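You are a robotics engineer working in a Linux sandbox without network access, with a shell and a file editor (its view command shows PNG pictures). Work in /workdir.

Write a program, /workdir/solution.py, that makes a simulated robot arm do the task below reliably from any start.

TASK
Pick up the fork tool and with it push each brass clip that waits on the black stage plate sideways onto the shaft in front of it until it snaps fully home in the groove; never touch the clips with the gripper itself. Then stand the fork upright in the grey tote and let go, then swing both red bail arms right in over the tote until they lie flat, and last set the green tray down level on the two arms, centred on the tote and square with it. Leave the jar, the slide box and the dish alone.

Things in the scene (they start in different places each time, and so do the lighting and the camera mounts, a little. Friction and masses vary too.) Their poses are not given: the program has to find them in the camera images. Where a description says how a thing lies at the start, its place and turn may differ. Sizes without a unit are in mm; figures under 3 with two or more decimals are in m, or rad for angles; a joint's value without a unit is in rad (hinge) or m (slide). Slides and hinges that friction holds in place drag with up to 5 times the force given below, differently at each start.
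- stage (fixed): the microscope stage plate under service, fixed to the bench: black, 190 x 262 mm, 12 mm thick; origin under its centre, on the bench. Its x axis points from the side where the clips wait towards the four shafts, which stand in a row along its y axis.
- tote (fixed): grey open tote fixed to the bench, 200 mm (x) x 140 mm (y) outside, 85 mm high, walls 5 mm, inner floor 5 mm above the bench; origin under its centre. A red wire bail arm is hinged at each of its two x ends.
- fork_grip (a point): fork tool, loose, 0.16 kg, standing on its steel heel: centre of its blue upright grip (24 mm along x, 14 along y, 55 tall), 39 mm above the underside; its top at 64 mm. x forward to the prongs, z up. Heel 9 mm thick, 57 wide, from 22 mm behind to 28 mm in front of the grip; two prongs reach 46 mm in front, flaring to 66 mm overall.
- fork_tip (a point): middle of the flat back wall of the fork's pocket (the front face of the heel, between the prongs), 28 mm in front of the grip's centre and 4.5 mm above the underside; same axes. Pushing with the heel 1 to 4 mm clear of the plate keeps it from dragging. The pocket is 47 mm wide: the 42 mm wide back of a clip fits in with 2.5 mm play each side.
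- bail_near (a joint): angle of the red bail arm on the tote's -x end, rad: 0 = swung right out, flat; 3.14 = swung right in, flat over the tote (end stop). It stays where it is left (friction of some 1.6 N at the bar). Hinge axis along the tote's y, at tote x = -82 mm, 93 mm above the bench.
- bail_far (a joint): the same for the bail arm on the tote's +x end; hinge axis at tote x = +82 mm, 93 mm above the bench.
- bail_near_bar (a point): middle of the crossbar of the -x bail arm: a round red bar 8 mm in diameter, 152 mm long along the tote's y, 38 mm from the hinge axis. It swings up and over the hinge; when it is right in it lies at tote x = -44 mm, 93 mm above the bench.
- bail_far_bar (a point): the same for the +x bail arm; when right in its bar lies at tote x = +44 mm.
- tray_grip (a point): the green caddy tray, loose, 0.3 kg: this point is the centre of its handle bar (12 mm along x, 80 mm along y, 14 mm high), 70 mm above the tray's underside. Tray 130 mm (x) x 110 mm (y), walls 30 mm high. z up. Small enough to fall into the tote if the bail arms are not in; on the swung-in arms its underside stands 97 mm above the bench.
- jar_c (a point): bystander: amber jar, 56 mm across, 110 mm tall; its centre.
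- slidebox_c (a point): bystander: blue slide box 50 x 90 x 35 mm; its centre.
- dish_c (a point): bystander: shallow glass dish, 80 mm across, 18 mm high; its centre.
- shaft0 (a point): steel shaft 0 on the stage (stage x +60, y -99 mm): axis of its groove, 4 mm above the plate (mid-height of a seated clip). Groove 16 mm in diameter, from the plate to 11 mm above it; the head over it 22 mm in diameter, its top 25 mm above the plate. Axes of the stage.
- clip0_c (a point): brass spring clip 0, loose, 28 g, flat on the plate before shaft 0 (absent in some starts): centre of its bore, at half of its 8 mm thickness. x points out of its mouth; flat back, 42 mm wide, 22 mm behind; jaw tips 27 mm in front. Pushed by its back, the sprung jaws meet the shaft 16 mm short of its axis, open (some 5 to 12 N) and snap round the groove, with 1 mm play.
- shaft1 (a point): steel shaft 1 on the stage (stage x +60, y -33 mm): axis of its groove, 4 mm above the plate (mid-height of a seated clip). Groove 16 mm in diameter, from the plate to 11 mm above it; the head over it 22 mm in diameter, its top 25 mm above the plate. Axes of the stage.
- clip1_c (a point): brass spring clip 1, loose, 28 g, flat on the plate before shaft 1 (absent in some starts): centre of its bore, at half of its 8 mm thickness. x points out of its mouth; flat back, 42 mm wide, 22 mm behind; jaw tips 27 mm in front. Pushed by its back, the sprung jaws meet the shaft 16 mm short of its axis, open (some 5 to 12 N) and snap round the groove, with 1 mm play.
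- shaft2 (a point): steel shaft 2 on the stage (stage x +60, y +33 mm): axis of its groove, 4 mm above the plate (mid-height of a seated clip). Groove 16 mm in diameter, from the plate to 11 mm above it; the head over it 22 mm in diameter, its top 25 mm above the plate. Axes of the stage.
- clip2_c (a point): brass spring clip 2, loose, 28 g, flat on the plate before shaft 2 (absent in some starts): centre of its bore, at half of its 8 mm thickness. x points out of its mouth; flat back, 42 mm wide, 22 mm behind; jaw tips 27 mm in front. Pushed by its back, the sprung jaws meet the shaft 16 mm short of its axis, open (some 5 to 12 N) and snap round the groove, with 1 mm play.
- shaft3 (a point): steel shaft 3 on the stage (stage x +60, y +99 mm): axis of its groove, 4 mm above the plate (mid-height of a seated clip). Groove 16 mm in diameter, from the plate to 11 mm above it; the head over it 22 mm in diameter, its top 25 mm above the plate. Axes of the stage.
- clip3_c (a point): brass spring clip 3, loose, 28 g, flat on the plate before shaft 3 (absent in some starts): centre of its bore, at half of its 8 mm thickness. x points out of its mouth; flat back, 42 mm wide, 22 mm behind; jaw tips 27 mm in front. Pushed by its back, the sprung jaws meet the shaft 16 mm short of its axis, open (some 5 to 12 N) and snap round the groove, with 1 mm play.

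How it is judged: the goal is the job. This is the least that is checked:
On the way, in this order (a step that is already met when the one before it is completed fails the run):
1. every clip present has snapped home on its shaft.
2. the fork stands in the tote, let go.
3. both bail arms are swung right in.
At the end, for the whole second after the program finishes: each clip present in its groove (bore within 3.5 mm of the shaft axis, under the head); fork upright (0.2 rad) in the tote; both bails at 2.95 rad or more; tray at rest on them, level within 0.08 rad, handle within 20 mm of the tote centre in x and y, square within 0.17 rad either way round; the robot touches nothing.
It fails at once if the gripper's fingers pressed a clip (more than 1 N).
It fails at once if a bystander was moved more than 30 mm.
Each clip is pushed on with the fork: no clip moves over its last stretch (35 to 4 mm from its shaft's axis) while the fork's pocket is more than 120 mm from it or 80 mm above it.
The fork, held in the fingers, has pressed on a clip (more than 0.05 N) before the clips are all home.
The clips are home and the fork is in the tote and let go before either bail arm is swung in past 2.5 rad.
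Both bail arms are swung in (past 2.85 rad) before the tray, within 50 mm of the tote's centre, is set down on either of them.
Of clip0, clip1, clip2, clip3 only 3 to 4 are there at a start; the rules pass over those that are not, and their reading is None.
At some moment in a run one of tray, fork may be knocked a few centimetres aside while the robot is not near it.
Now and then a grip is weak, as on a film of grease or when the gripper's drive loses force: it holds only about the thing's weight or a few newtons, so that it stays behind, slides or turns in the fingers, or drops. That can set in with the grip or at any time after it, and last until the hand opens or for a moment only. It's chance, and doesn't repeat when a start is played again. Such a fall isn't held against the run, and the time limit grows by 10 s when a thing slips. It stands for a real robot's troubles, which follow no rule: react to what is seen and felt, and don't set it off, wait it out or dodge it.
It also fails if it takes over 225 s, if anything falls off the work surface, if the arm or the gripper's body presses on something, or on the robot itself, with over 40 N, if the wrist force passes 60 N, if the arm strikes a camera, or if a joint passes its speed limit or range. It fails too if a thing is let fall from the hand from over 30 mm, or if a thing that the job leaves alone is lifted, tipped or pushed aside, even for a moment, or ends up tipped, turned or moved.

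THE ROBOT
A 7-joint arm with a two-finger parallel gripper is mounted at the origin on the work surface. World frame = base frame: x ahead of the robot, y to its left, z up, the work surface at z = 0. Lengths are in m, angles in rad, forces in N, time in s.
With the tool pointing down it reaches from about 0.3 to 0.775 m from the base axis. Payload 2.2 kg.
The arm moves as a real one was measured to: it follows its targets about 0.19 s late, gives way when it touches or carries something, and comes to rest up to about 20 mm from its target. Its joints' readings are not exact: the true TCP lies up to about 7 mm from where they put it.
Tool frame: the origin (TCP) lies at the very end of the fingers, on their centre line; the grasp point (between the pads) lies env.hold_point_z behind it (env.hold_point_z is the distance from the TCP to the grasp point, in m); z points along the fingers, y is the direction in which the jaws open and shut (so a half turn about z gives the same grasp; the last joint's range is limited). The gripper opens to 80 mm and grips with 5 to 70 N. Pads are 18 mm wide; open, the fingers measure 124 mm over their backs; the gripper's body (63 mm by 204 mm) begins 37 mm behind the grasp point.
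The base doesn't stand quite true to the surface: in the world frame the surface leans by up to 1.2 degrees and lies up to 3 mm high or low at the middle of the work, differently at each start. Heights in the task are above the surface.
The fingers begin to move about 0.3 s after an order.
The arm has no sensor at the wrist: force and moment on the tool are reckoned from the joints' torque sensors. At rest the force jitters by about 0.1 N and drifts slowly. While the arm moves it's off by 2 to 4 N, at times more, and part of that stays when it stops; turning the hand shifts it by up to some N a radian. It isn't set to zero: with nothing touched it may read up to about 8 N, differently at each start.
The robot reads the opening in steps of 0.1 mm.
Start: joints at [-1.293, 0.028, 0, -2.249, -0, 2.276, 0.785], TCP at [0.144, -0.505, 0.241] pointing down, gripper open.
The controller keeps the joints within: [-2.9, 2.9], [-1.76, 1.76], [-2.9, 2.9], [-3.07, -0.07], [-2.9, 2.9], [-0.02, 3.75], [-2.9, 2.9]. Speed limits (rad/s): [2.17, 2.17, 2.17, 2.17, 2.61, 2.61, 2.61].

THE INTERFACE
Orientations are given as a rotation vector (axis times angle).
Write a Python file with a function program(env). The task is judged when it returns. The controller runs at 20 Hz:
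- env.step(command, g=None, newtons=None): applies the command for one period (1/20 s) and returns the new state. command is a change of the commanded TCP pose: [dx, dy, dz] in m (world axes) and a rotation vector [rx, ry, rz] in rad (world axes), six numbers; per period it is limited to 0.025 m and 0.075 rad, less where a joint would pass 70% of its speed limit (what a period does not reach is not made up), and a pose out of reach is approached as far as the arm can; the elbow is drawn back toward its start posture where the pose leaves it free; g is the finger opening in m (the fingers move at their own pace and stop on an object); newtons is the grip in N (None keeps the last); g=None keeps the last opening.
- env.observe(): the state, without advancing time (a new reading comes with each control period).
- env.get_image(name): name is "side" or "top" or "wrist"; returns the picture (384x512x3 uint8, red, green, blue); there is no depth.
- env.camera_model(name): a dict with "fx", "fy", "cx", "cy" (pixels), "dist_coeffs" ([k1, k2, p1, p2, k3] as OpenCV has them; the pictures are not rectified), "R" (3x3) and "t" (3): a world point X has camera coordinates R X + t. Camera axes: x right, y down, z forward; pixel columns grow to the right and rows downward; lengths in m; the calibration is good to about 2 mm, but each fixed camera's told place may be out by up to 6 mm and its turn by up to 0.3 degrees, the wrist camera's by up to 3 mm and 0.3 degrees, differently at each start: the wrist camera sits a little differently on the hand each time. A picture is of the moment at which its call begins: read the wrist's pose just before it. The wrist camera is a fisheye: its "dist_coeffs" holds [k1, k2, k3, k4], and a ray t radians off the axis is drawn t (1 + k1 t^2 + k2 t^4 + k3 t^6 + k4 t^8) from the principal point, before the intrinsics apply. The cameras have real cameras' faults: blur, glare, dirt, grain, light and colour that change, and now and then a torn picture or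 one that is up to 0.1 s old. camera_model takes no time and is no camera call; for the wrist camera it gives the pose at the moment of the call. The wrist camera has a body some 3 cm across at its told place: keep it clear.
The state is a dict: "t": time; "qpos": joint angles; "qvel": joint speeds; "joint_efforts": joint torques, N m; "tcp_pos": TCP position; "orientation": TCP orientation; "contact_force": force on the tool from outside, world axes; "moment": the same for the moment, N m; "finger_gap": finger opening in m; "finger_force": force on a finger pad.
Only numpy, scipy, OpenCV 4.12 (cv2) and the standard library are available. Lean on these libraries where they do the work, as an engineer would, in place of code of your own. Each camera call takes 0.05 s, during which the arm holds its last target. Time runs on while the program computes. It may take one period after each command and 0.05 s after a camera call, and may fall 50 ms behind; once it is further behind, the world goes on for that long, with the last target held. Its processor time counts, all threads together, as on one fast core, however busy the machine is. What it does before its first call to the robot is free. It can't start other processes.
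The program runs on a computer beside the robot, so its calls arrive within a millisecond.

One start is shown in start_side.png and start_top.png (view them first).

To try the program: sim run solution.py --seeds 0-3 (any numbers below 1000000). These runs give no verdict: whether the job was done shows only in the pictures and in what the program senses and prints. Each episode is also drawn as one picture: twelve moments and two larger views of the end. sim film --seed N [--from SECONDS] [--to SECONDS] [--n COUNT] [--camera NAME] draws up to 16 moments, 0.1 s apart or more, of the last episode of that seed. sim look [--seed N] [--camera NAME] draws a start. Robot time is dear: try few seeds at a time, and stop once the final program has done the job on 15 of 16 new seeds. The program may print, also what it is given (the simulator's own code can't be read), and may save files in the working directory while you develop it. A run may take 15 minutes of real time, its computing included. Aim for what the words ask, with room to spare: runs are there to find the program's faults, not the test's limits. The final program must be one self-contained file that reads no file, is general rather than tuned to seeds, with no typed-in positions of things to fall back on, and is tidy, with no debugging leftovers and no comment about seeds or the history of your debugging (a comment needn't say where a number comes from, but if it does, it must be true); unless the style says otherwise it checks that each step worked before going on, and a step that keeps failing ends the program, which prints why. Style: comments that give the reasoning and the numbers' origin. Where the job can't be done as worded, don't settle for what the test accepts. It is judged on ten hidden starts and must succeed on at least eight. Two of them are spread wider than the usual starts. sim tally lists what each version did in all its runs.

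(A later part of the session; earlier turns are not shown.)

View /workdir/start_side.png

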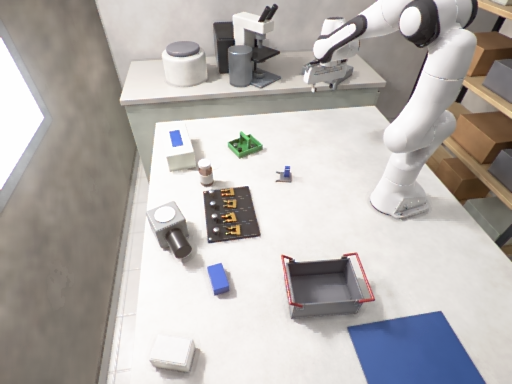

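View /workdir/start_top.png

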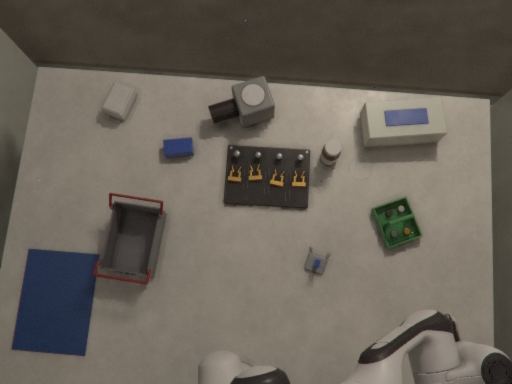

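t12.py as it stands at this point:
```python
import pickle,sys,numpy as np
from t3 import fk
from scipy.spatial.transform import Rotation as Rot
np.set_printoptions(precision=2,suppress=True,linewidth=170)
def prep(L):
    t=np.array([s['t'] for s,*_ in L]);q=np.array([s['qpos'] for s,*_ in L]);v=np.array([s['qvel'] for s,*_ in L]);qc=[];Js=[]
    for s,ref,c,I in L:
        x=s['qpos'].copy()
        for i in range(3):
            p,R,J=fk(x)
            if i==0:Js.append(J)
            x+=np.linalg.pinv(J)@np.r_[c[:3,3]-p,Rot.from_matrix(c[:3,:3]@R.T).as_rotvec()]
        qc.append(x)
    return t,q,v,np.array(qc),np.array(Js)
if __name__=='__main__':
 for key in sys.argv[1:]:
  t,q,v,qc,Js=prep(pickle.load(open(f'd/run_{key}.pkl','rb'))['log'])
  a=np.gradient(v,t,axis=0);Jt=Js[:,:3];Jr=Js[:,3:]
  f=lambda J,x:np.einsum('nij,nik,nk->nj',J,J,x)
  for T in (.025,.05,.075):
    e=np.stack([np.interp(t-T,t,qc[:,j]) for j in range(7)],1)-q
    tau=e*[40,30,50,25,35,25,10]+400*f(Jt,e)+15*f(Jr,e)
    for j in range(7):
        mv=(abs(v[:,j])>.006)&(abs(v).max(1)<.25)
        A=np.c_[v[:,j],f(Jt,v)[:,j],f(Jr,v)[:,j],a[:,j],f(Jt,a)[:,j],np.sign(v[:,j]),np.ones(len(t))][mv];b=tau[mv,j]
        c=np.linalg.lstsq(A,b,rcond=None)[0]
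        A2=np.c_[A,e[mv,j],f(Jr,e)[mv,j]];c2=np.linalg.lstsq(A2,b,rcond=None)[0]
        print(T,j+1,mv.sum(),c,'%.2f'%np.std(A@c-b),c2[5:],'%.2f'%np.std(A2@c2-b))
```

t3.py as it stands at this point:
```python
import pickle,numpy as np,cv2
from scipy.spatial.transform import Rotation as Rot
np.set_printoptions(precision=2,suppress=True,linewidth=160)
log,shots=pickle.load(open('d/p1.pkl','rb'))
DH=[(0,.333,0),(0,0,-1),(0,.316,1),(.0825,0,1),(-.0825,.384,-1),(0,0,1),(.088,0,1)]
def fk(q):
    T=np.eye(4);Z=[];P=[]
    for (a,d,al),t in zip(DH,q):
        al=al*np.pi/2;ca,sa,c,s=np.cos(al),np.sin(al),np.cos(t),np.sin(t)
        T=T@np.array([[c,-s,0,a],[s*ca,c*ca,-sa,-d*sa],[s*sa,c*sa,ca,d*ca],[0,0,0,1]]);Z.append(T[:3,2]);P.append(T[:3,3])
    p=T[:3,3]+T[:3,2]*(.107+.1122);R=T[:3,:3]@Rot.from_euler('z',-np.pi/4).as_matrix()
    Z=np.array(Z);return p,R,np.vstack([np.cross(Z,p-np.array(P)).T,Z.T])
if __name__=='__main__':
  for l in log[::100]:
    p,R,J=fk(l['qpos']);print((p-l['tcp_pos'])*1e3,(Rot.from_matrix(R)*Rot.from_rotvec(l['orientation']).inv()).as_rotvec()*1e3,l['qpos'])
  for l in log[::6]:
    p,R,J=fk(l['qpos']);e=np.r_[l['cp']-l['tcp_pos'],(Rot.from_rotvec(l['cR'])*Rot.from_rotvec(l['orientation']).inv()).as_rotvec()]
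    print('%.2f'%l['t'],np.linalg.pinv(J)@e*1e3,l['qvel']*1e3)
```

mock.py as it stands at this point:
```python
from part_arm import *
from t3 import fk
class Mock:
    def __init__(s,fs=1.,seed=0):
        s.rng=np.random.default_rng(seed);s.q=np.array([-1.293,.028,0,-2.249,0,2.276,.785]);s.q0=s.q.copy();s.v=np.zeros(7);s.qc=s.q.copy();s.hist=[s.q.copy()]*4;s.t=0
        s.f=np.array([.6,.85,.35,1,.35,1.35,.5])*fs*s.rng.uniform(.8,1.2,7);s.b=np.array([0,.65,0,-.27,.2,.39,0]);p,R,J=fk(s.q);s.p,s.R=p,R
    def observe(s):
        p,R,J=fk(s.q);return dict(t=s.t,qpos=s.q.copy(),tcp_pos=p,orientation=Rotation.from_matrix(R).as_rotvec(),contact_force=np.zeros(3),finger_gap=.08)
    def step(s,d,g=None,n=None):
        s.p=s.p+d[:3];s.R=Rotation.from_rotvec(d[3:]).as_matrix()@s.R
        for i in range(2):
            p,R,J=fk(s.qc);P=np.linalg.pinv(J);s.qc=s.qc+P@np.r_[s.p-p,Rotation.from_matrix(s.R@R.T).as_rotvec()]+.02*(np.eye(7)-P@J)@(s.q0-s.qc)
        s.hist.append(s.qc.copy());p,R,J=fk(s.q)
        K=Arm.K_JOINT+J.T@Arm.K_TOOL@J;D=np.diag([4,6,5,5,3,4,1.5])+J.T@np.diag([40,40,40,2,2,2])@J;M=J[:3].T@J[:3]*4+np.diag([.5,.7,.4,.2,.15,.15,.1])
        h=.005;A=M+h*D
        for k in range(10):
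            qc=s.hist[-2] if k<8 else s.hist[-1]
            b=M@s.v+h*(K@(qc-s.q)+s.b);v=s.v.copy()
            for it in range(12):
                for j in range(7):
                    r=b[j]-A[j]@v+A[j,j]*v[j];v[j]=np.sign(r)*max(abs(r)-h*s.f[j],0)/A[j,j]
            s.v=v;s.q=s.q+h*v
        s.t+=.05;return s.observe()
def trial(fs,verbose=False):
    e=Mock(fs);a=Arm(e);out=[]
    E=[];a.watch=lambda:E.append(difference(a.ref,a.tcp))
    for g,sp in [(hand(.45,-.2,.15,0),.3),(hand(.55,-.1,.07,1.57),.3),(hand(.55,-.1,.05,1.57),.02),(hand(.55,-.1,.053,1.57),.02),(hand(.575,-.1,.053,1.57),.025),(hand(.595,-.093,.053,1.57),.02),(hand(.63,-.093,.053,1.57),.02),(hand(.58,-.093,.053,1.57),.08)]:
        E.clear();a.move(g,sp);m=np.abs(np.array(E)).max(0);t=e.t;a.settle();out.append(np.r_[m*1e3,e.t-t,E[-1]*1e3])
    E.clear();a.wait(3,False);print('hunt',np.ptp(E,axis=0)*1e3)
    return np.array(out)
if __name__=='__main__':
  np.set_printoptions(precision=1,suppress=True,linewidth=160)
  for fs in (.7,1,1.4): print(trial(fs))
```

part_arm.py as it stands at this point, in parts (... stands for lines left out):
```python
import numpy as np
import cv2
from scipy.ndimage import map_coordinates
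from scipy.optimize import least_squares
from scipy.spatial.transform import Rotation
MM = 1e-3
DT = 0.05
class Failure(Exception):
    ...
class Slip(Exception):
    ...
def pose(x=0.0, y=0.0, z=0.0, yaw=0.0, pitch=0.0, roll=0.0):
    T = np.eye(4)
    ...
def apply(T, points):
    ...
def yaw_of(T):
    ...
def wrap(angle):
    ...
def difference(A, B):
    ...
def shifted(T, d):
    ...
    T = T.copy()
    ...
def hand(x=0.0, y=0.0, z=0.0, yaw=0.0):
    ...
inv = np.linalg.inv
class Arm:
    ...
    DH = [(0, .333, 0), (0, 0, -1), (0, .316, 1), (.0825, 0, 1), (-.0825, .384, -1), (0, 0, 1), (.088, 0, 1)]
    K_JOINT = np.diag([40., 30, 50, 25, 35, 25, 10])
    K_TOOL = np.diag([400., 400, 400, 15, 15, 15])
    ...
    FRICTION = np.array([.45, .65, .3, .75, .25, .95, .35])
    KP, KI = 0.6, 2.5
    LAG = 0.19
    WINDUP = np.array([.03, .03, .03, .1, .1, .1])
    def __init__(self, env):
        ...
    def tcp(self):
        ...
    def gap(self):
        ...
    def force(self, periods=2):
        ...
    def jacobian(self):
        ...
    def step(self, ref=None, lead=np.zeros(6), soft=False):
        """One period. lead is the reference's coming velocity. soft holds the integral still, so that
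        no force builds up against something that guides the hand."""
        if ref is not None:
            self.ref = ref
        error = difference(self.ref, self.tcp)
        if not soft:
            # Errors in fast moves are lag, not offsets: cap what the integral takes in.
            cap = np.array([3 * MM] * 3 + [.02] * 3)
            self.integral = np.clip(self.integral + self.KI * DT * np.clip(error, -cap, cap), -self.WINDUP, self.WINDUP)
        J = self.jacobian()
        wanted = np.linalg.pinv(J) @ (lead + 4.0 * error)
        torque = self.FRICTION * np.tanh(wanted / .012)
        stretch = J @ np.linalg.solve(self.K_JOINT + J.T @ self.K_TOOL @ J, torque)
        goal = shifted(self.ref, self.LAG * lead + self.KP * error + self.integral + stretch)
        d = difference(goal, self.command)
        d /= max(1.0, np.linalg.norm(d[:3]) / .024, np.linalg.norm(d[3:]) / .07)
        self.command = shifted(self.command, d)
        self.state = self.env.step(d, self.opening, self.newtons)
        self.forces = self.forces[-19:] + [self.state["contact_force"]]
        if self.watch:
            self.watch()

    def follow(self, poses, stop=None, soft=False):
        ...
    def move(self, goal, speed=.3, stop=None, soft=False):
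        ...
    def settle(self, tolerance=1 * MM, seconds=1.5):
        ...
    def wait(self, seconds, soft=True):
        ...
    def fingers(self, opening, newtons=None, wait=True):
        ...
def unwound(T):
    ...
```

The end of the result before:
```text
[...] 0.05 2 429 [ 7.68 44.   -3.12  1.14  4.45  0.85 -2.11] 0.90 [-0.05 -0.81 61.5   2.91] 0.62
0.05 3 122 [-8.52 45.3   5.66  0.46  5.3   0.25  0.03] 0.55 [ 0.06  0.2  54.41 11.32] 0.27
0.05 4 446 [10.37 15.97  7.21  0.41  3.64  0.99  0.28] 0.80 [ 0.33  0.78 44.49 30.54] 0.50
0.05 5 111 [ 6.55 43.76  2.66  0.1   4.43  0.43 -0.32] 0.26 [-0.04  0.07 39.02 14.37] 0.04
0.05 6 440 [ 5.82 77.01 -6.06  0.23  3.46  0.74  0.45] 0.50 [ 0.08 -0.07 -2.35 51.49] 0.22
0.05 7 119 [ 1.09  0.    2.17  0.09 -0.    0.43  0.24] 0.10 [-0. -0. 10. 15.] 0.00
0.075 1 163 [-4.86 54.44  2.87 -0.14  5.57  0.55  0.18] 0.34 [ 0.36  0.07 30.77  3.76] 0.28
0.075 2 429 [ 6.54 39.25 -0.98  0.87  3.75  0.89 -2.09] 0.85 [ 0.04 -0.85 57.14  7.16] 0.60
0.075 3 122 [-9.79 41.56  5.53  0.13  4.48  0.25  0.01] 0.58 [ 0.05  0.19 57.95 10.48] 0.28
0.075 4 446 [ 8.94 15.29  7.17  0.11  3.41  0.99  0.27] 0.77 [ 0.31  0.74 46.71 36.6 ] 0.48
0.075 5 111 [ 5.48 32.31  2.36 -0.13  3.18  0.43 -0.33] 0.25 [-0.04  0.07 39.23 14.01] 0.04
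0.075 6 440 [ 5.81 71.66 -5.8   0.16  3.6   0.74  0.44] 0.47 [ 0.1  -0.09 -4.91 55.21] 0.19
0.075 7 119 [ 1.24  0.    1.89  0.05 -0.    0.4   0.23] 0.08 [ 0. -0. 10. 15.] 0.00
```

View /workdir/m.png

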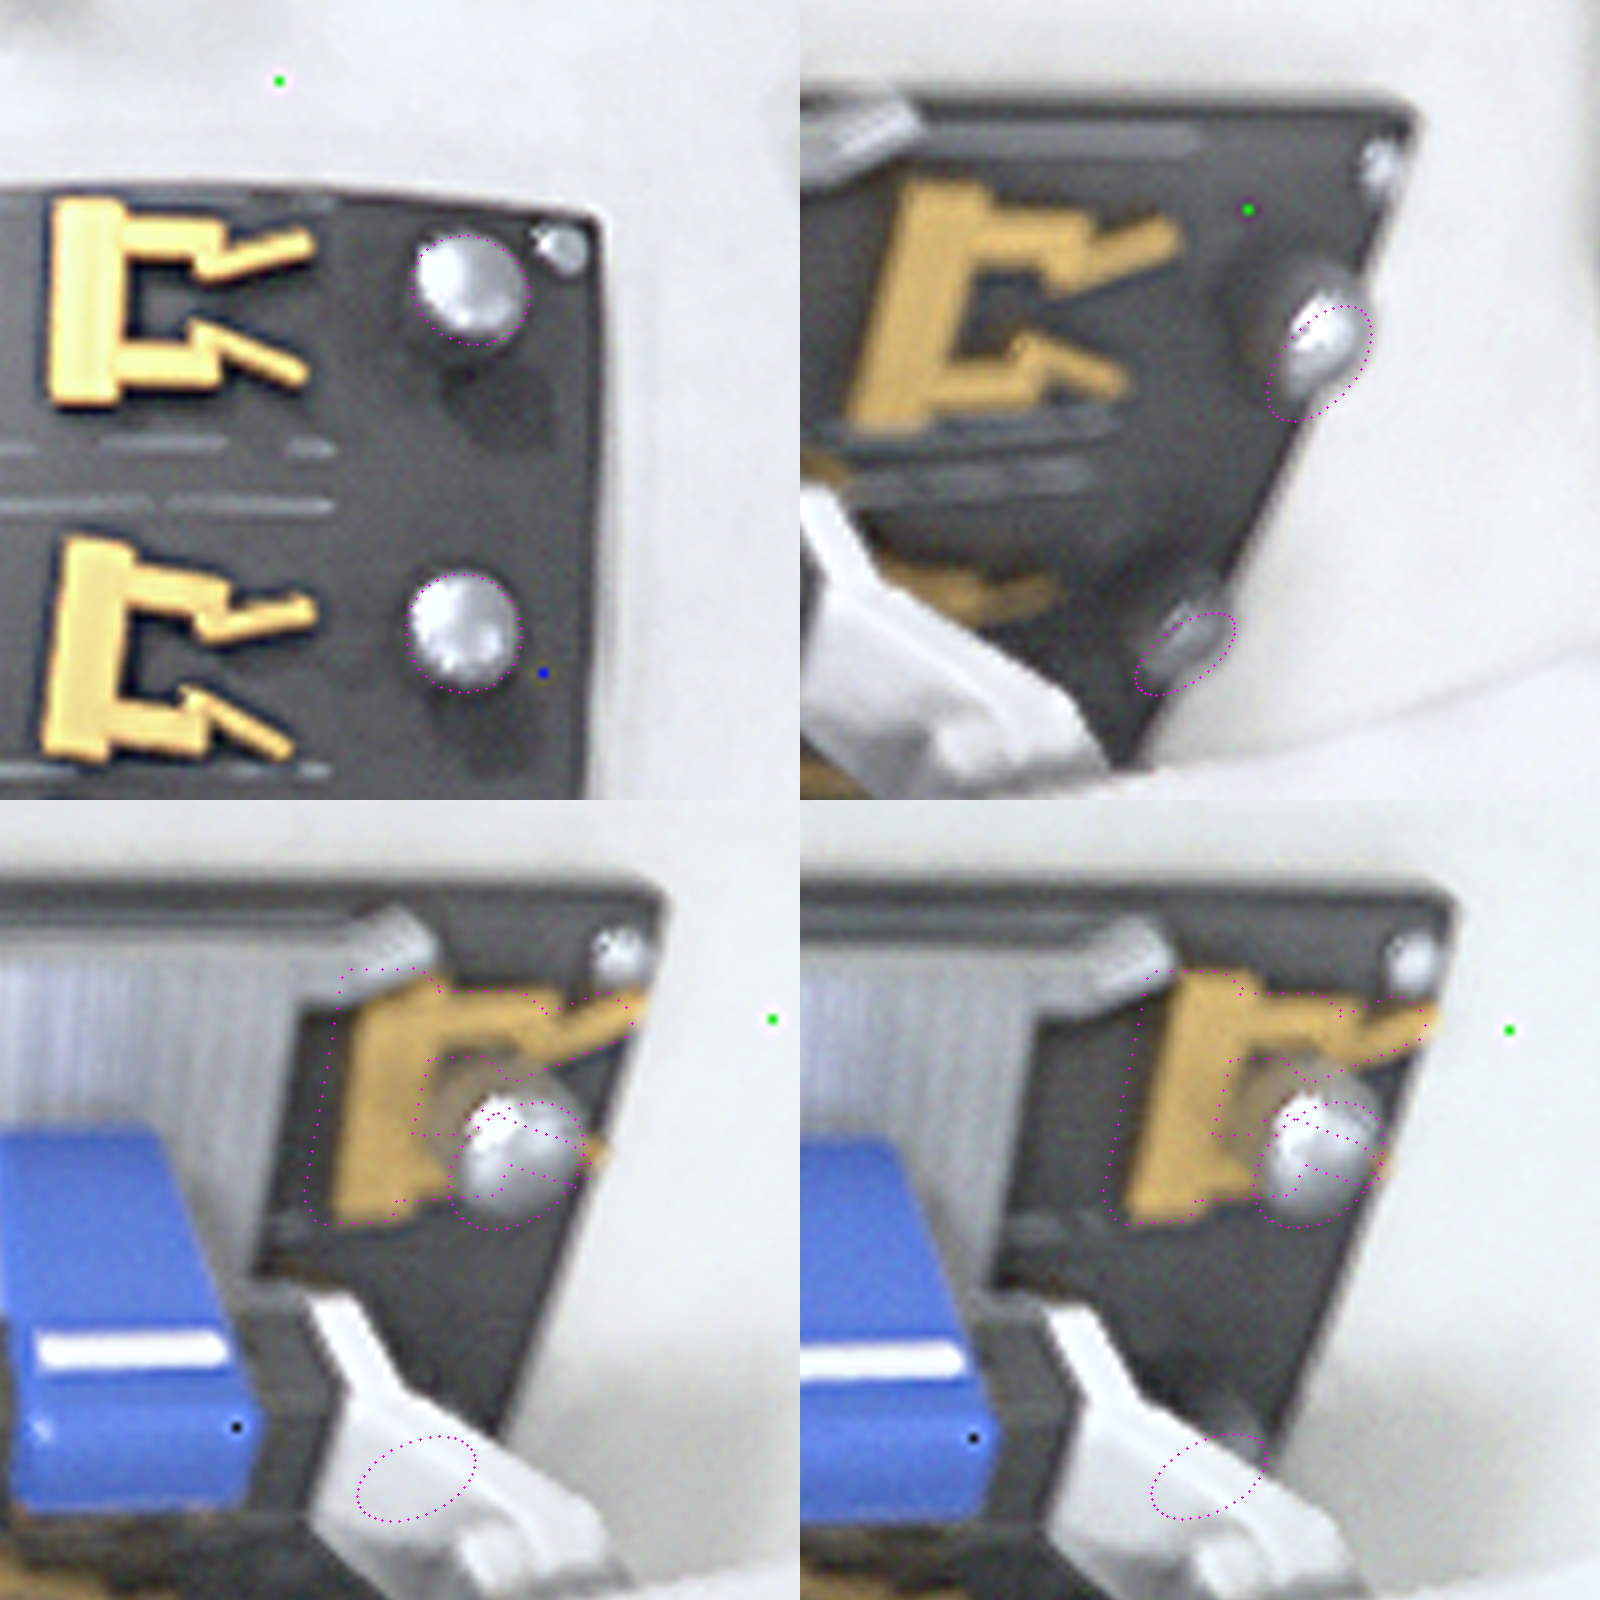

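```bash
cd /workdir; cat > t13.py <<'E'
from t12 import *
L=pickle.load(open(f'd/run_390536.pkl','rb'))['log']
t,q,v,qc,Js=prep(L)
Kq=np.diag([40,30,50,25,35,25,10.]);Kx=np.diag([400,400,400,15,15,15.])
for i in range(len(t)):
  if 22.6<t[i]<25.2 or 20.5<t[i]<21.6:
    K=Kq+Js[i].T@Kx@Js[i];P=[1,3,5];s,ref,c,I=L[i]
    print('%.2f'%t[i],(K@(qc[i-1]-q[i]))[P],np.round(v[i]*1e3)[P],((qc[i-1]-q[i])*1e3)[P],(s['joint_efforts']-L[400][0]['joint_efforts'])[P],((ref[:3,3]-s['tcp_pos'])*1e3)[[0,2]])
E
python3 t13.py
```

```text
20.55 [-2.32 -0.23 -0.84] [ 0. -1. -0.] [-29.32 -14.89 -23.63] [ 1.67 -0.43 -1.89] [-1.14  0.1 ]
20.60 [-1.94  2.2  -1.18] [ -2.   3. -49.] [ -4.58  28.88 -56.58] [ 2.04  1.18 -2.14] [-0.59  0.32]
20.65 [-2.29  3.15 -0.82] [  -3.   52. -174.] [ -0.17  36.93 -55.96] [ 1.95  2.17 -1.89] [0.86 0.64]
20.70 [-2.5   3.59 -0.47] [  -1.   89. -162.] [  1.61  38.66 -50.68] [ 2.16  2.12 -1.77] [2.19 0.61]
20.75 [-2.66  4.08 -0.09] [  -1.  105. -124.] [  4.38  41.07 -44.68] [ 2.67  2.11 -1.6 ] [2.57 0.02]
20.80 [-2.3   3.61  0.15] [ -1. 105. -65.] [  4.83  34.77 -33.18] [ 2.59  2.29 -1.38] [ 2.23 -0.93]
20.85 [-1.66  2.82  1.79] [ -2.  75. -13.] [ 6.32 11.62 21.12] [ 3.38  1.33 -0.55] [ 1.1  -2.06]
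20.90 [-0.95  1.72  1.69] [-1. 16. 62.] [ 5.06  1.81 29.67] [2.82 1.83 0.23] [ 0.04 -2.84]
20.95 [0.   0.71 1.44] [15. -0. 75.] [ 7.09 -3.11 33.08] [2.91 1.47 0.21] [-0.76 -3.23]
21.00 [ 0.63 -0.38  1.18] [38.  0. 72.] [  4.68 -12.2   37.28] [3.39 0.56 0.17] [-1.23 -3.21]
21.05 [ 0.98 -0.61  0.98] [54. -9. 73.] [  6.64 -10.62  34.06] [3.25 0.52 0.16] [-1.34 -2.76]
21.10 [ 1.05 -0.53  0.91] [70. -8. 56.] [ 8.09 -8.11 31.4 ] [ 3.44  0.2  -0.  ] [-0.98 -1.86]
21.15 [ 0.75 -0.18  0.91] [81.  1. 46.] [ 7.65 -5.33 27.9 ] [ 3.36  0.11 -0.06] [-0.49 -0.89]
21.20 [0.31 0.4  1.02] [81. -1. 45.] [ 7.69 -1.2  24.91] [3.14 0.57 0.05] [0.12 0.28]
21.25 [-0.18  0.91  1.15] [75. -1. 47.] [ 6.6   1.23 23.15] [ 3.18  0.47 -0.08] [0.63 1.29]
21.30 [-0.69  1.4   1.29] [66.  0. 50.] [ 5.03  3.01 21.93] [2.23 1.39 0.17] [1.06 2.12]
21.35 [-1.09  1.77  1.39] [52. -1. 51.] [ 3.82  4.43 20.74] [2.71 1.05 0.03] [1.3  2.59]
21.40 [-1.33  2.03  1.44] [38. -0. 47.] [ 3.32  5.81 19.52] [ 2.84  0.86 -0.11] [1.35 2.64]
21.45 [-1.4   2.16  1.46] [27.  1. 39.] [ 3.69  7.2  18.49] [ 2.51  1.25 -0.02] [1.31 2.36]
21.50 [-1.32  2.19  1.44] [18. -0. 31.] [ 4.86  8.42 17.96] [ 2.68  1.16 -0.09] [1.23 1.84]
21.55 [-1.11  2.14  1.42] [14. -1. 26.] [ 6.79  9.72 17.89] [ 2.81  1.14 -0.11] [1.13 1.19]
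22.65 [-3.16  1.05 -0.4 ] [0. 2. 1.] [-27.26  -6.71 -24.61] [-0.08  0.9  -1.5 ] [0.19 0.67]
22.70 [-3.22  1.12  0.08] [-1.  0. -1.] [-26.92 -10.88 -11.71] [-0.08  0.79 -1.16] [0.22 0.7 ]
22.75 [-3.22  1.13  0.24] [0. 1. 1.] [-26.72 -12.36  -7.22] [-0.08  0.71 -0.94] [0.17 0.64]
22.80 [-2.43  2.68 -0.6 ] [ 0.  2. -3.] [ -5.17  26.78 -45.55] [ 0.62  1.7  -1.58] [0.47 0.66]
22.85 [-2.42  3.12 -0.52] [ -1.  43. -87.] [ -1.23  32.89 -47.66] [ 1.02  2.35 -1.61] [0.97 0.44]
22.90 [-2.38  3.58 -0.33] [  -0.   75. -108.] [  3.29  38.41 -46.63] [ 1.43  2.19 -1.6 ] [ 1.42 -0.18]
22.95 [-2.19  3.95 -0.12] [   1.   98. -105.] [  8.95  43.97 -44.38] [ 1.76  2.26 -1.53] [ 1.63 -1.19]
23.00 [-1.75  3.85  0.  ] [ 12. 115. -87.] [ 13.17  44.94 -39.49] [ 2.48  1.96 -1.48] [ 1.54 -2.47]
23.05 [-1.19  3.66  0.05] [ 27. 122. -62.] [ 18.06  46.42 -35.72] [ 2.34  2.23 -1.35] [ 1.07 -3.71]
23.10 [-0.57  3.33  0.04] [ 47. 124. -38.] [ 22.25  46.86 -32.48] [ 2.7   1.83 -1.5 ] [ 0.48 -4.6 ]
23.15 [-0.05  2.99 -0.03] [ 68. 121. -17.] [ 25.15  46.74 -30.63] [ 2.11  2.12 -1.47] [-0.08 -5.  ]
23.20 [ 0.23  2.77 -0.17] [ 89. 118.  -9.] [ 26.34  47.27 -32.34] [ 1.54  2.91 -1.11] [-0.44 -4.79]
23.25 [ 0.25  2.72 -0.33] [103. 120. -25.] [ 26.1   48.29 -36.19] [ 1.57  2.71 -1.22] [-0.53 -4.09]
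23.30 [-0.    2.87 -0.37] [112. 127. -42.] [ 24.57  48.97 -39.04] [ 1.16  2.66 -1.32] [-0.32 -3.  ]
23.35 [-0.39  3.12 -0.32] [112. 132. -53.] [ 22.39  49.06 -40.37] [ 0.69  2.73 -1.33] [-0.07 -1.85]
23.40 [-0.86  3.42 -0.22] [107. 137. -55.] [ 19.99  48.87 -40.67] [ 0.25  2.89 -1.3 ] [ 0.13 -0.81]
23.45 [-1.24  3.32 -0.16] [ 96. 134. -47.] [ 15.01  43.55 -38.34] [ 0.03  2.82 -1.24] [ 0.12 -0.02]
23.50 [-1.51  3.16 -0.12] [ 78. 117. -30.] [ 10.67  38.31 -35.83] [-0.14  2.7  -1.26] [-0.29  0.4 ]
23.55 [-1.67  2.81  0.03] [55. 89.  3.] [  6.08  30.02 -28.23] [ 0.03  2.23 -1.38] [-0.85  0.62]
23.60 [-1.84  2.27  0.65] [29. 51.  1.] [-0.13 13.79 -5.57] [-0.36  2.08 -0.9 ] [-1.46  0.63]
23.65 [-2.72  0.58  1.16] [ -4.  -2. -12.] [-24.35 -25.98  25.03] [-1.24  1.67  0.09] [-1.58  0.55]
23.70 [-2.08  2.23 -0.12] [1. 1. 2.] [ -3.56  18.73 -26.95] [-1.1   2.43 -0.57] [-1.39  0.53]
23.75 [-1.77  2.56 -0.39] [-0.  9. -3.] [  2.58  29.32 -37.47] [-0.69  3.2  -1.26] [-1.    0.48]
23.80 [-1.68  2.94 -0.39] [  2.  33. -47.] [  6.93  36.23 -41.28] [-0.49  3.4  -1.29] [-0.52  0.25]
23.85 [-1.6   3.33 -0.29] [  9.  63. -72.] [ 11.26  42.14 -42.29] [-0.36  3.32 -1.35] [-0.04 -0.26]
23.90 [-1.45  3.43 -0.21] [ 21.  90. -79.] [ 13.9   44.25 -40.82] [-0.49  3.43 -1.27] [ 0.33 -0.83]
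23.95 [-1.2   3.46 -0.13] [ 34. 105. -69.] [ 17.01  46.23 -38.87] [-0.51  3.45 -1.24] [ 0.28 -1.48]
24.00 [-0.95  3.39 -0.09] [ 48. 114. -55.] [ 19.23  46.95 -36.78] [-0.63  3.42 -1.25] [ 0.04 -1.94]
24.05 [-0.67  3.2  -0.11] [ 60. 117. -41.] [ 20.64  46.61 -35.32] [-0.66  3.03 -1.49] [-0.38 -2.22]
24.10 [-0.49  3.02 -0.15] [ 71. 117. -29.] [ 21.07  45.84 -34.65] [-0.42  2.72 -1.57] [-0.77 -2.19]
24.15 [-0.39  2.85 -0.22] [ 78. 111. -25.] [ 20.8   44.94 -35.02] [-0.36  2.6  -1.61] [-1.1  -1.94]
24.20 [-0.44  2.8  -0.28] [ 81. 108. -25.] [ 19.72  44.17 -36.  ] [-0.42  2.58 -1.59] [-1.23 -1.4 ]
24.25 [-0.6   2.83 -0.31] [ 81. 104. -32.] [ 18.31  43.64 -37.19] [-0.36  2.3  -1.75] [-1.2  -0.75]
24.30 [-0.86  2.95 -0.3 ] [ 78. 102. -37.] [ 16.58  43.26 -38.28] [-0.96  2.78 -1.58] [-1.09 -0.07]
24.35 [-1.12  2.84 -0.29] [ 70.  97. -37.] [ 12.87  39.23 -37.13] [-0.74  2.27 -1.75] [-0.92  0.51]
24.40 [-1.35  2.75 -0.28] [ 56.  83. -27.] [  9.53  35.61 -36.05] [-0.82  2.41 -1.61] [-0.96  0.91]
24.45 [-1.6   2.56 -0.24] [ 40.  64. -14.] [  5.2   29.88 -32.89] [-1.32  2.79 -1.41] [-1.15  1.16]
24.50 [-2.25  2.06 -0.  ] [16. 31. -2.] [ -6.11  13.7  -21.64] [-1.96  2.94 -1.08] [-1.41  1.15]
24.55 [-2.86  0.63  0.65] [ 0. -1.  8.] [-25.14 -21.6   10.71] [-2.6   2.11 -0.39] [-1.36  1.07]
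24.60 [-2.92  0.54  0.55] [-2. -2. -2.] [-26.72 -22.63   8.7 ] [-2.86  1.51 -0.2 ] [-1.33  1.11]
24.65 [-2.93  0.46  0.53] [ 2. -0.  1.] [-27.55 -23.81   8.85] [-2.88  1.45 -0.22] [-1.33  1.08]
24.70 [-3.    0.45  0.51] [-1.  0.  3.] [-28.3  -24.29   8.41] [-3.01  1.53 -0.19] [-1.3   1.13]
24.75 [-3.01  0.41  0.5 ] [ 1. -0. -1.] [-28.88 -25.07   8.58] [-3.16  1.62 -0.14] [-1.33  1.11]
24.80 [-3.06  0.39  0.49] [0. 0. 0.] [-29.55 -25.68   8.43] [-3.14  1.55 -0.18] [-1.34  1.09]
24.85 [-3.09  0.35  0.49] [-0.  1.  1.] [-30.22 -26.64   8.91] [-3.19  1.5  -0.2 ] [-1.36  1.09]
24.90 [-3.14  0.34  0.48] [ 1.  1. -2.] [-30.87 -27.14   8.69] [-3.29  1.57 -0.15] [-1.3   1.14]
24.95 [-3.16  0.29  0.47] [ 0. -1.  1.] [-31.54 -28.04   8.93] [-3.34  1.54 -0.15] [-1.34  1.11]
25.00 [-3.21  0.28  0.47] [ 0. -1. -1.] [-32.17 -28.59   8.88] [-3.35  1.43 -0.21] [-1.33  1.11]
25.05 [-3.24  0.24  0.45] [-0. -0.  1.] [-32.79 -29.24   8.69] [-3.43  1.47 -0.19] [-1.33  1.1 ]
25.10 [-3.29  0.22  0.45] [-0.  1. -1.] [-33.52 -30.02   8.91] [-3.56  1.48 -0.19] [-1.3   1.15]
25.15 [-3.31  0.19  0.43] [1. 0. 0.] [-34.06 -30.59   8.7 ] [-3.59  1.42 -0.22] [-1.31  1.11]
```

```bash
cd /workdir; cat > t14.py <<'E'
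from t12 import *
from scipy.optimize import least_squares
DH=[(0,.333,0),(0,0,-1),(0,.316,1),(.0825,0,1),(-.0825,.384,-1),(0,0,1),(.088,0,1)]
LM=[(4.97,(0,0,-.05),.01),(.647,(0,-.029,0),.02),(3.23,(.0275,.039,-.0665),.03),(3.59,(-.053,.104,.027),.025),(1.226,(-.012,.041,-.038),.025),(1.667,(.06,-.014,-.01),.004),(1.5,(0,0,.1),.012)]
def mass(q):
    T=np.eye(4);Z=[];P=[];M=np.zeros((7,7))
    for i,((a,d,al),t) in enumerate(zip(DH,q)):
        al=al*np.pi/2;ca,sa,c,s=np.cos(al),np.sin(al),np.cos(t),np.sin(t)
        T=T@np.array([[c,-s,0,a],[s*ca,c*ca,-sa,-d*sa],[s*sa,c*sa,ca,d*ca],[0,0,0,1]]);Z.append(T[:3,2]);P.append(T[:3,3])
        m,c,I=LM[i];c=T[:3,:3]@c+T[:3,3];Jv=np.cross(Z,c-np.array(P)).T;Jw=np.array(Z).T
        M[:i+1,:i+1]+=m*Jv.T@Jv+I*Jw.T@Jw
    return M
def segs(L,load,N=30):
    t,q,v,qc,Js=prep(L);P=[1,3,5];out=[]
    # resample on a regular grid (the command is held through camera calls)
    g=np.arange(t[0],t[-1],.05);k=np.searchsorted(t,g+1e-3)-1
    it=lambda x:np.stack([np.interp(g,t,x[:,j]) for j in P],1)
    Q,Vv,QC,J=it(q),it(v),qc[k][:,P],Js[k][:,:,P]
    for i in range(3,len(g)-N-1,N//2):
        ld=load(g[i],g[i+N])
        if ld is None or abs(Vv[i:i+N]).max()<.005:continue
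        out.append((Q[i:i+N+1],Vv[i],QC[i-2:i+N+1],J[i:i+N],mass(q[k[i+N//2]])[np.ix_(P,P)],ld))
    return out
names='kq2 kq4 kq6 kx kr dq2 dq4 dq6 dx dr f2 f4 f6 b2 b4 b6 load delay a2 a4 a6'.split()
def sim(p,D):
    Q,V0,QC,J,M,ld=D;q=Q[:,0].copy();v=V0.copy();h=.0125;out=[];M=M+np.diag(p[18:21])
    for i in range(J.shape[1]):
        Jt,Jr=J[:,i,:3],J[:,i,3:];Gt=Jt.transpose(0,2,1)@Jt;Gr=Jr.transpose(0,2,1)@Jr
        K=np.diag(p[:3])+p[3]*Gt+p[4]*Gr;A=M+h*(np.diag(p[5:8])+p[8]*Gt+p[9]*Gr);ext=p[13:16]-p[16]*ld[:,None]*Jt[:,2]
        for k in range(4):
            x=i+2+(k+.5)/4+.5-p[17]/.05;x=np.clip(x,0,QC.shape[1]-1.001);j=int(x);qc=QC[:,j]*(1-x+j)+QC[:,j+1]*(x-j)
            b=np.einsum('nij,nj->ni',M,v)+h*(np.einsum('nij,nj->ni',K,qc-q)+ext)
            for it in range(6):
                for j in range(3):
                    r=b[:,j]-(A[:,j]*v).sum(1)+A[:,j,j]*v[:,j];v[:,j]=np.sign(r)*np.maximum(abs(r)-h*p[10+j],0)/A[:,j,j]
            q=q+h*v
        out.append(q)
    return np.stack(out,1)-Q[:,1:]
if __name__=='__main__':
  log,_=pickle.load(open('d/p1.pkl','rb'))
  def C(l):
    T=np.eye(4);T[:3,:3]=Rot.from_rotvec(l['cR']).as_matrix();T[:3,3]=l['cp'];return T
  S1=segs([(l,0,C(l),0) for l in log],lambda a,b:0.)
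  L=pickle.load(open('d/run_390536.pkl','rb'))['log']
  S2=segs(L,lambda a,b:0. if b<15 or (a>36 and b<43) else 1. if (a>16.5 and b<21.8) or (a>22 and b<27.5) or (a>28.5 and b<33) or (a>44.5 and b<49) else None)
  for S in (S1+S2,):
    D=[np.array(x) for x in zip(*S)];print(len(S))
    p0=np.array([40,25,25,400,15,6,5,2,37,2,1,1.2,1,0,0,0,1.6,.06,.1,.1,.1]);sc=np.array([40,25,25,400,15,6,5,2,37,2,1,1,1,1,1,1,1.,.05,.2,.2,.2])
    r=least_squares(lambda u:np.r_[sim(p0+u*sc,D).ravel()*1e3,u*2],np.zeros(21),loss='soft_l1',f_scale=1,diff_step=None,max_nfev=40,jac=lambda u:np.stack([np.r_[(sim(p0+(u+.01*e)*sc,D)-sim(p0+(u-.01*e)*sc,D)).ravel()*1e3/.02,2*e] for e in np.eye(21)],1))
    p=p0+r.x*sc;print(dict(zip(names,p.round(3).tolist())));print(np.std(sim(p0,D),axis=(0,1))*1e3,np.std(sim(p,D),axis=(0,1))*1e3)
E
time python3 t14.py
```

```text
80
{'kq2': 44.623, 'kq4': 14.004, 'kq6': 41.619, 'kx': 268.326, 'kr': 7.456, 'dq2': 8.603, 'dq4': 3.039, 'dq6': 4.975, 'dx': 26.527, 'dr': 15.385, 'f2': 1.174, 'f4': 0.622, 'f6': 0.997, 'b2': 0.862, 'b4': -0.104, 'b6': 0.174, 'load': 1.617, 'delay': 0.079, 'a2': 0.378, 'a4': -0.114, 'a6': 0.122}
[10.49  9.23  8.13] [4.43 6.11 5.18]

real	0m41.805s
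user	0m51.129s
sys	0m0.323s
```

```bash
cd /workdir; cat > t15.py <<'E'
from t14 import *
import t14
log,_=pickle.load(open('d/p1.pkl','rb'))
def C(l):
    T=np.eye(4);T[:3,:3]=Rot.from_rotvec(l['cR']).as_matrix();T[:3,3]=l['cp'];return T
L=pickle.load(open('d/run_390536.pkl','rb'))['log']
S1=segs([(l,0,C(l),0) for l in log],lambda a,b:0. if a>8 and b<24 else None,20)
S2=segs(L,lambda a,b:1. if (a>18.5 and b<21.8) or (a>22 and b<27.5) or (a>28.5 and b<33) else None,20)
S3=segs(L,lambda a,b:1. if (a>44.5 and b<49) or (a>49.3 and b<52) or (a>54 and b<58.5) else None,20)
for S in (S1,S2,S3):
    D=[np.array(x) for x in zip(*S)];print(len(S))
    p0=np.array([40,25,25,400,15,6,5,2,37,2,1.4,1.3,1,-.8,0,0,1.6,.06,.1,.1,.1]);sc=np.array([20,12,12,1,8,4,3,2,20,2,1,1,1,2,1,1,.1,.03,.2,.1,.1])
    r=least_squares(lambda u:np.r_[sim(p0+u*sc,D).ravel()*1e3,u*2],np.zeros(21),loss='soft_l1',f_scale=1,max_nfev=40,jac=lambda u:np.stack([np.r_[(sim(p0+(u+.01*e)*sc,D)-sim(p0+(u-.01*e)*sc,D)).ravel()*1e3/.02,2*e] for e in np.eye(21)],1))
    p=p0+r.x*sc;print(dict(zip(names,p.round(3).tolist())));print(np.std(sim(p0,D),axis=(0,1))*1e3,np.std(sim(p,D),axis=(0,1))*1e3)
E
time python3 t15.py
```

```text
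23
{'kq2': 57.549, 'kq4': 32.523, 'kq6': 37.285, 'kx': 399.983, 'kr': 6.894, 'dq2': 10.766, 'dq4': 7.103, 'dq6': 2.23, 'dx': 36.918, 'dr': 8.631, 'f2': 1.599, 'f4': 1.148, 'f6': 1.464, 'b2': 1.143, 'b4': -0.215, 'b6': 0.093, 'load': 1.6, 'delay': 0.086, 'a2': 0.709, 'a4': 0.203, 'a6': 0.17}
[5.92 4.51 4.86] [0.52 0.64 0.67]
20
{'kq2': 19.915, 'kq4': 25.841, 'kq6': 42.556, 'kx': 399.91, 'kr': 0.862, 'dq2': 3.541, 'dq4': 4.388, 'dq6': 2.562, 'dx': 48.485, 'dr': 9.462, 'f2': 1.019, 'f4': 1.702, 'f6': 1.238, 'b2': 1.292, 'b4': 0.136, 'b6': -0.179, 'load': 1.596, 'delay': 0.081, 'a2': 0.085, 'a4': 0.075, 'a6': 0.01}
[9.29 9.91 7.18] [1.98 3.96 3.68]
17
{'kq2': 59.508, 'kq4': 47.116, 'kq6': 33.264, 'kx': 399.902, 'kr': 27.065, 'dq2': 22.726, 'dq4': 3.409, 'dq6': -3.418, 'dx': 10.958, 'dr': 5.347, 'f2': 1.522, 'f4': 2.276, 'f6': 1.603, 'b2': 2.925, 'b4': 0.91, 'b6': -0.859, 'load': 1.613, 'delay': 0.077, 'a2': 0.029, 'a4': -0.246, 'a6': 0.007}
[ 9.55 13.08  9.57] [1.7  3.32 3.5 ]

real	1m18.373s
user	1m48.998s
sys	0m0.491s
```

```bash
cd /workdir; python3 - <<'E'
s=open('mock.py').read()
s=s.replace("from t3 import fk","from t3 import fk\nfrom t14 import mass")
s=s.replace("np.array([.6,.85,.35,1,.35,1.35,.5])","np.array([.7,1.6,.45,1.3,.45,1.35,.4])").replace("[0,.65,0,-.27,.2,.39,0]","[0,1.2,0,-.2,.2,.1,0]")
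s=s.replace("K=Arm.K_JOINT+J.T@Arm.K_TOOL@J;D=np.diag([4,6,5,5,3,4,1.5])+J.T@np.diag([40,40,40,2,2,2])@J;M=J[:3].T@J[:3]*4+np.diag([.5,.7,.4,.2,.15,.15,.1])","K=np.diag([50,57,55,32,40,37,14])+J.T@np.diag([400,400,400,7,7,7])@J;D=np.diag([5,10.8,5,7.1,3,2.2,1.])+J.T@np.diag([37,37,37,4,8.6,2])@J;M=mass(s.q)+np.diag([.3,.6,.3,.2,.15,.15,.1])")
s=s.replace("h=.005;A=M+h*D","h=.0125;A=M+h*D").replace("for k in range(10):\n            qc=s.hist[-2] if k<8 else s.hist[-1]","for k in range(4):\n            qc=s.hist[-2] if k>0 else s.hist[-3]")
s=s.replace("""v=s.v.copy()
            for it in range(12):
                for j in range(7):
                    r=b[j]-A[j]@v+A[j,j]*v[j];v[j]=np.sign(r)*max(abs(r)-h*s.f[j],0)/A[j,j]
""","""v=s.v.copy();f=(h*s.f).tolist()
            for it in range(8):
                for j in range(7):
                    a=A[j,j];r=b[j]-A[j]@v+a*v[j];v[j]=(r-f[j])/a if r>f[j] else (r+f[j])/a if r<-f[j] else 0.
""")
open('mock.py','w').write(s)
E
time python3 mock.py
```

```text
hunt [0.2 0.4 0.4 0.6 1.1 1.5]
[[ 14.3  12.6   7.    7.4   5.8  39.2   0.5   0.    0.1  -0.6   0.9  -2.  -14.2]
 [  3.2   3.1   2.9   4.2   2.3  44.    0.5  -0.5  -0.7  -0.3   2.    1.2 -11.2]
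 [  0.8   0.6   1.8   3.6   1.6  10.5   0.1   0.3  -0.2   0.6  -0.9  -1.5  -1.8]
 [  1.    0.4   1.    2.4   1.9   1.8   0.3  -0.4   0.4  -0.5  -0.8   0.8   1.2]
 [  1.6   0.5   0.7   2.9   1.9   1.7   0.2   0.    0.    0.6   0.2  -1.2   0.1]
 [  1.3   1.1   0.6   2.    1.2   1.7   0.1  -0.3   0.1   0.1   0.5   0.3  -0.6]
 [  1.1   0.7   0.5   1.1   0.7   2.    0.1  -0.5  -0.2   0.4  -0.5   0.7   0.9]
 [  3.6   1.    2.9   6.4   2.    3.6   0.5   0.2  -0.1  -0.1   0.   -1.2  -0.7]]
hunt [0.5 0.4 0.5 0.6 0.3 0.6]
[[ 14.4  12.8   7.3  11.2   6.6  38.    0.6  -0.4   0.3   0.6  -0.2  -3.2 -16. ]
 [  3.3   3.1   2.5   3.7   6.2  42.6   1.3  -0.8   0.1   0.5   0.3   1.7  -5.2]
 [  3.1   1.1   1.8   4.5   9.9   4.9   0.5   0.8  -0.1   0.4  -0.2  -3.1  -0.5]
 [  0.8   1.    0.6   2.8   3.1   1.    0.2  -0.9  -0.3   0.2  -1.7   3.   -0. ]
 [  2.2   1.    2.1   2.6   7.9   3.9   0.1  -0.9  -0.2   0.1   0.    1.4   1.5]
 [  1.3   1.2   0.4   1.7   1.5   2.6   0.1  -0.3  -0.2   0.2   0.6   0.2   0.5]
 [  1.1   0.9   0.5   0.9   0.8   1.6   0.1  -0.5  -0.3   0.4  -0.6   0.5   0.4]
 [  3.4   1.3   3.6   5.6   7.4   2.4   0.9   0.7  -0.4  -0.6   0.6  -0.1  -0.6]]
hunt [0.7 0.2 0.8 1.8 1.4 2.7]
[[14.5 13.5  7.6 17.8  7.2 36.3  1.5 -1.2  0.5  0.1 -0.5 -1.7 -7.7]
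 [ 3.3  3.3  3.4  6.5 13.3 39.   1.5 -1.6  0.4  0.6 -0.8  2.7 -4.6]
 [ 4.5  1.4  2.8  8.1 16.6  4.4  0.9  0.7 -0.4 -0.3  1.4 -3.1 -1.2]
 [ 0.7  0.6  1.1  1.4  2.9  1.2  1.4 -0.4 -0.1  0.8 -0.8  1.2  0.5]
 [ 2.5  2.5  3.6  2.7 16.8  3.6  0.8 -0.8  0.4 -0.1 -0.1  3.1  3.8]
 [ 0.9  1.5  0.6  2.9  2.9  3.7  0.1 -0.1 -0.2  0.2  0.6 -0.1  0.4]
 [ 1.1  0.8  0.5  1.2  0.9  1.9  0.1 -0.5 -0.3  0.4 -0.7  0.4  0.1]
 [ 2.8  1.5  4.7  4.5 18.8  6.2  1.5  0.9 -0.2 -0.9  2.3 -2.  -3.3]]

real	0m5.213s
user	0m4.915s
sys	0m0.368s
```

```bash
cd /workdir; python3 - <<'E'
s=open('part_arm.py').read()
a=s.index("    K_JOINT =");b=s.index("    WINDUP")
s=s[:a]+'''    K_JOINT = np.diag([50., 57, 55, 32, 40, 37, 14])
    K_TOOL = np.diag([400., 400, 400, 7, 7, 7])
    D_JOINT = np.diag([5, 10.8, 5, 7.1, 3, 2.2, 1])
    D_TOOL = np.diag([37, 37, 37, 4, 8.6, 2])
    FRICTION = np.array([.55, 1.35, .35, 1.1, .35, 1.1, .35])
    KP, KI, V0, LAM, CAP, LAG = 0.6, 2.5, .012, 4.0, 3, 0.0
'''+s[b:]
a=s.index("        wanted = ");b=s.index("        d = difference(goal")
s=s[:a]+'''        J_inverse = np.linalg.pinv(J)
        torque = ((self.D_JOINT + J.T @ self.D_TOOL @ J) @ J_inverse @ lead
                  + self.FRICTION * np.tanh(J_inverse @ (lead + self.LAM * error) / self.V0))
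        stretch = J @ np.linalg.solve(self.K_JOINT + J.T @ self.K_TOOL @ J, torque)
        goal = shifted(self.ref, self.LAG * lead + self.KP * error + self.integral + stretch)
'''+s[b:]
s=s.replace("cap = np.array([3 * MM] * 3 + [.02] * 3)","cap = np.array([3 * MM] * 3 + [.02] * 3) * self.CAP / 3")
open('part_arm.py','w').write(s)
E
cat > tune.py <<'E'
import os;os.environ['OMP_NUM_THREADS']='1';os.environ['OPENBLAS_NUM_THREADS']='1'
from mock import *
from multiprocessing import Pool
F0=np.array([.7,1.6,.45,1.3,.45,1.35,.4])
def setp(p): Arm.FRICTION=F0*p[0];Arm.KP,Arm.KI,Arm.V0,Arm.LAM,Arm.CAP,Arm.LAG=p[1:]
def run(p,fs,seed,verbose=False):
    setp(p);e=Mock(fs,seed);e.q=np.array([-.2,.3,0,-2.2,0,2.5,-.9]);e.qc=e.q.copy();e.hist=[e.q.copy()]*4;e.p,e.R,_=fk(e.q);e.q0=e.q.copy()
    a=Arm(e);E=[];a.watch=lambda:E.append(difference(a.ref,a.tcp));c=0
    for g,sp,w,st in [(hand(.55,-.1,.07,1.57),.25,0,1),(hand(.553,-.102,.07,1.57),.05,.3,0),(hand(.553,-.102,.05,1.57),.02,.7,0),(hand(.553,-.102,.053,1.57),.03,.5,1),(hand(.575,-.102,.053,1.57),.03,1,0),(hand(.595,-.096,.053,1.57),.025,1,1),(hand(.63,-.096,.053,1.57),.02,1,0),(hand(.56,-.096,.053,1.57),.08,.3,0),(hand(.56,-.096,.065,1.57),.08,.2,1)]:
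        E.clear();a.move(g,sp);m=np.abs(np.array(E)).max(0)*1e3;t=e.t
        if st:a.settle()
        c+=w*((.3*m[0])**2+m[1]**2+m[2]**2+(.05*np.linalg.norm(m[3:]))**2)+2*(e.t-t)
        if verbose:print(m,e.t-t)
    E.clear();a.wait(1.5,True);h=np.abs(np.diff(E,axis=0))[:,:3].sum()*1e3
    if verbose:print('hunt',h)
    return c+h
def cost(p): return np.mean([run(p,fs,i) for i,fs in enumerate((.75,1,1.15,1.35))])
if __name__=='__main__':
    np.set_printoptions(precision=3,suppress=True,linewidth=160)
    rng=np.random.default_rng(0);mu=np.array([.8,.6,2.5,.012,4,3,.02]);sd=np.array([.15,.25,1,.005,1.5,1,.03]);print(cost(mu))
    with Pool(4) as P:
        for it in range(7):
            X=np.maximum(mu+sd*rng.normal(size=(24,7)),[.1,0,.3,.002,.3,.5,-.05]);c=np.array(P.map(cost,X));b=X[np.argsort(c)[:6]];mu=b.mean(0);sd=.6*sd+.45*b.std(0);print(np.sort(c)[:3],mu,flush=True)
    for fs in (.75,1,1.35):run(mu,fs,5,True)
E
time python3 tune.py
```

```text
26.706713686907282
[17.866 18.263 19.87 ] [0.938 0.638 1.928 0.01  5.043 2.677 0.04 ]
[17.187 17.853 18.529] [0.959 0.676 1.925 0.011 5.268 2.881 0.04 ]
[16.568 18.041 18.443] [0.931 0.733 1.94  0.009 5.554 3.227 0.036]
[16.674 17.136 18.197] [0.927 0.874 2.055 0.009 5.329 3.409 0.033]
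[16.638 17.136 17.553] [0.936 0.74  1.969 0.008 4.811 2.7   0.036]
[16.468 17.322 17.441] [0.928 0.719 1.789 0.008 4.582 2.503 0.042]
[17.044 17.241 17.608] [0.974 0.704 1.729 0.008 4.713 2.403 0.039]
[ 1.332  1.673 12.959  1.82   6.577  8.656] 1.5000000000000009
[1.126 0.482 1.759 0.694 1.838 2.75 ] 0.0
[1.049 0.543 2.358 0.909 3.388 1.634] 0.0
[0.997 0.233 1.333 1.43  4.668 0.268] 0.3999999999999986
[1.836 0.546 1.039 1.058 3.382 2.528] 0.0
[1.605 1.104 0.77  0.443 2.18  2.495] 0.4499999999999984
[1.141 0.748 0.798 0.412 1.131 0.465] 0.0
[3.52  0.737 1.779 0.902 5.631 2.393] 0.0
[2.51  0.147 1.061 0.782 5.399 0.552] 0.70000000000001
hunt 0.0
[ 0.439  1.66  12.073  1.788  4.423  5.469] 1.5000000000000009
[0.693 0.798 1.316 0.207 0.317 1.223] 0.0
[0.726 0.954 1.507 0.646 0.932 1.085] 0.0
[0.198 0.412 1.434 0.644 0.748 0.403] 0.2499999999999991
[1.312 1.082 0.618 0.454 0.648 0.522] 0.0
[1.36  0.641 0.498 0.478 0.462 0.864] 0.09999999999999964
[1.07  0.606 0.461 0.587 0.53  0.547] 0.0
[2.83  0.886 1.922 0.739 0.665 2.909] 0.0
[2.004 0.491 1.141 0.277 1.687 1.479] 0.4500000000000064
hunt 0.02170943413269677
[ 1.088  1.721 10.92   2.156  2.858  2.783] 1.5000000000000009
[0.86  0.699 1.16  0.64  2.579 1.167] 0.0
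[1.09  0.751 1.424 0.982 4.568 2.181] 0.0
[0.84  0.404 3.113 0.927 1.963 2.183] 1.399999999999995
[1.163 1.897 3.707 0.363 3.159 3.583] 0.0
[1.239 1.236 1.195 0.46  1.586 7.462] 0.09999999999999964
[1.075 0.526 0.543 0.659 0.816 2.689] 0.0
[1.825 1.255 3.003 1.787 9.688 7.637] 0.0
[1.312 0.438 1.953 1.48  3.616 4.146] 1.3500000000000192
hunt 0.10407436430315276

real	2m35.268s
user	9m26.440s
sys	0m0.584s
```

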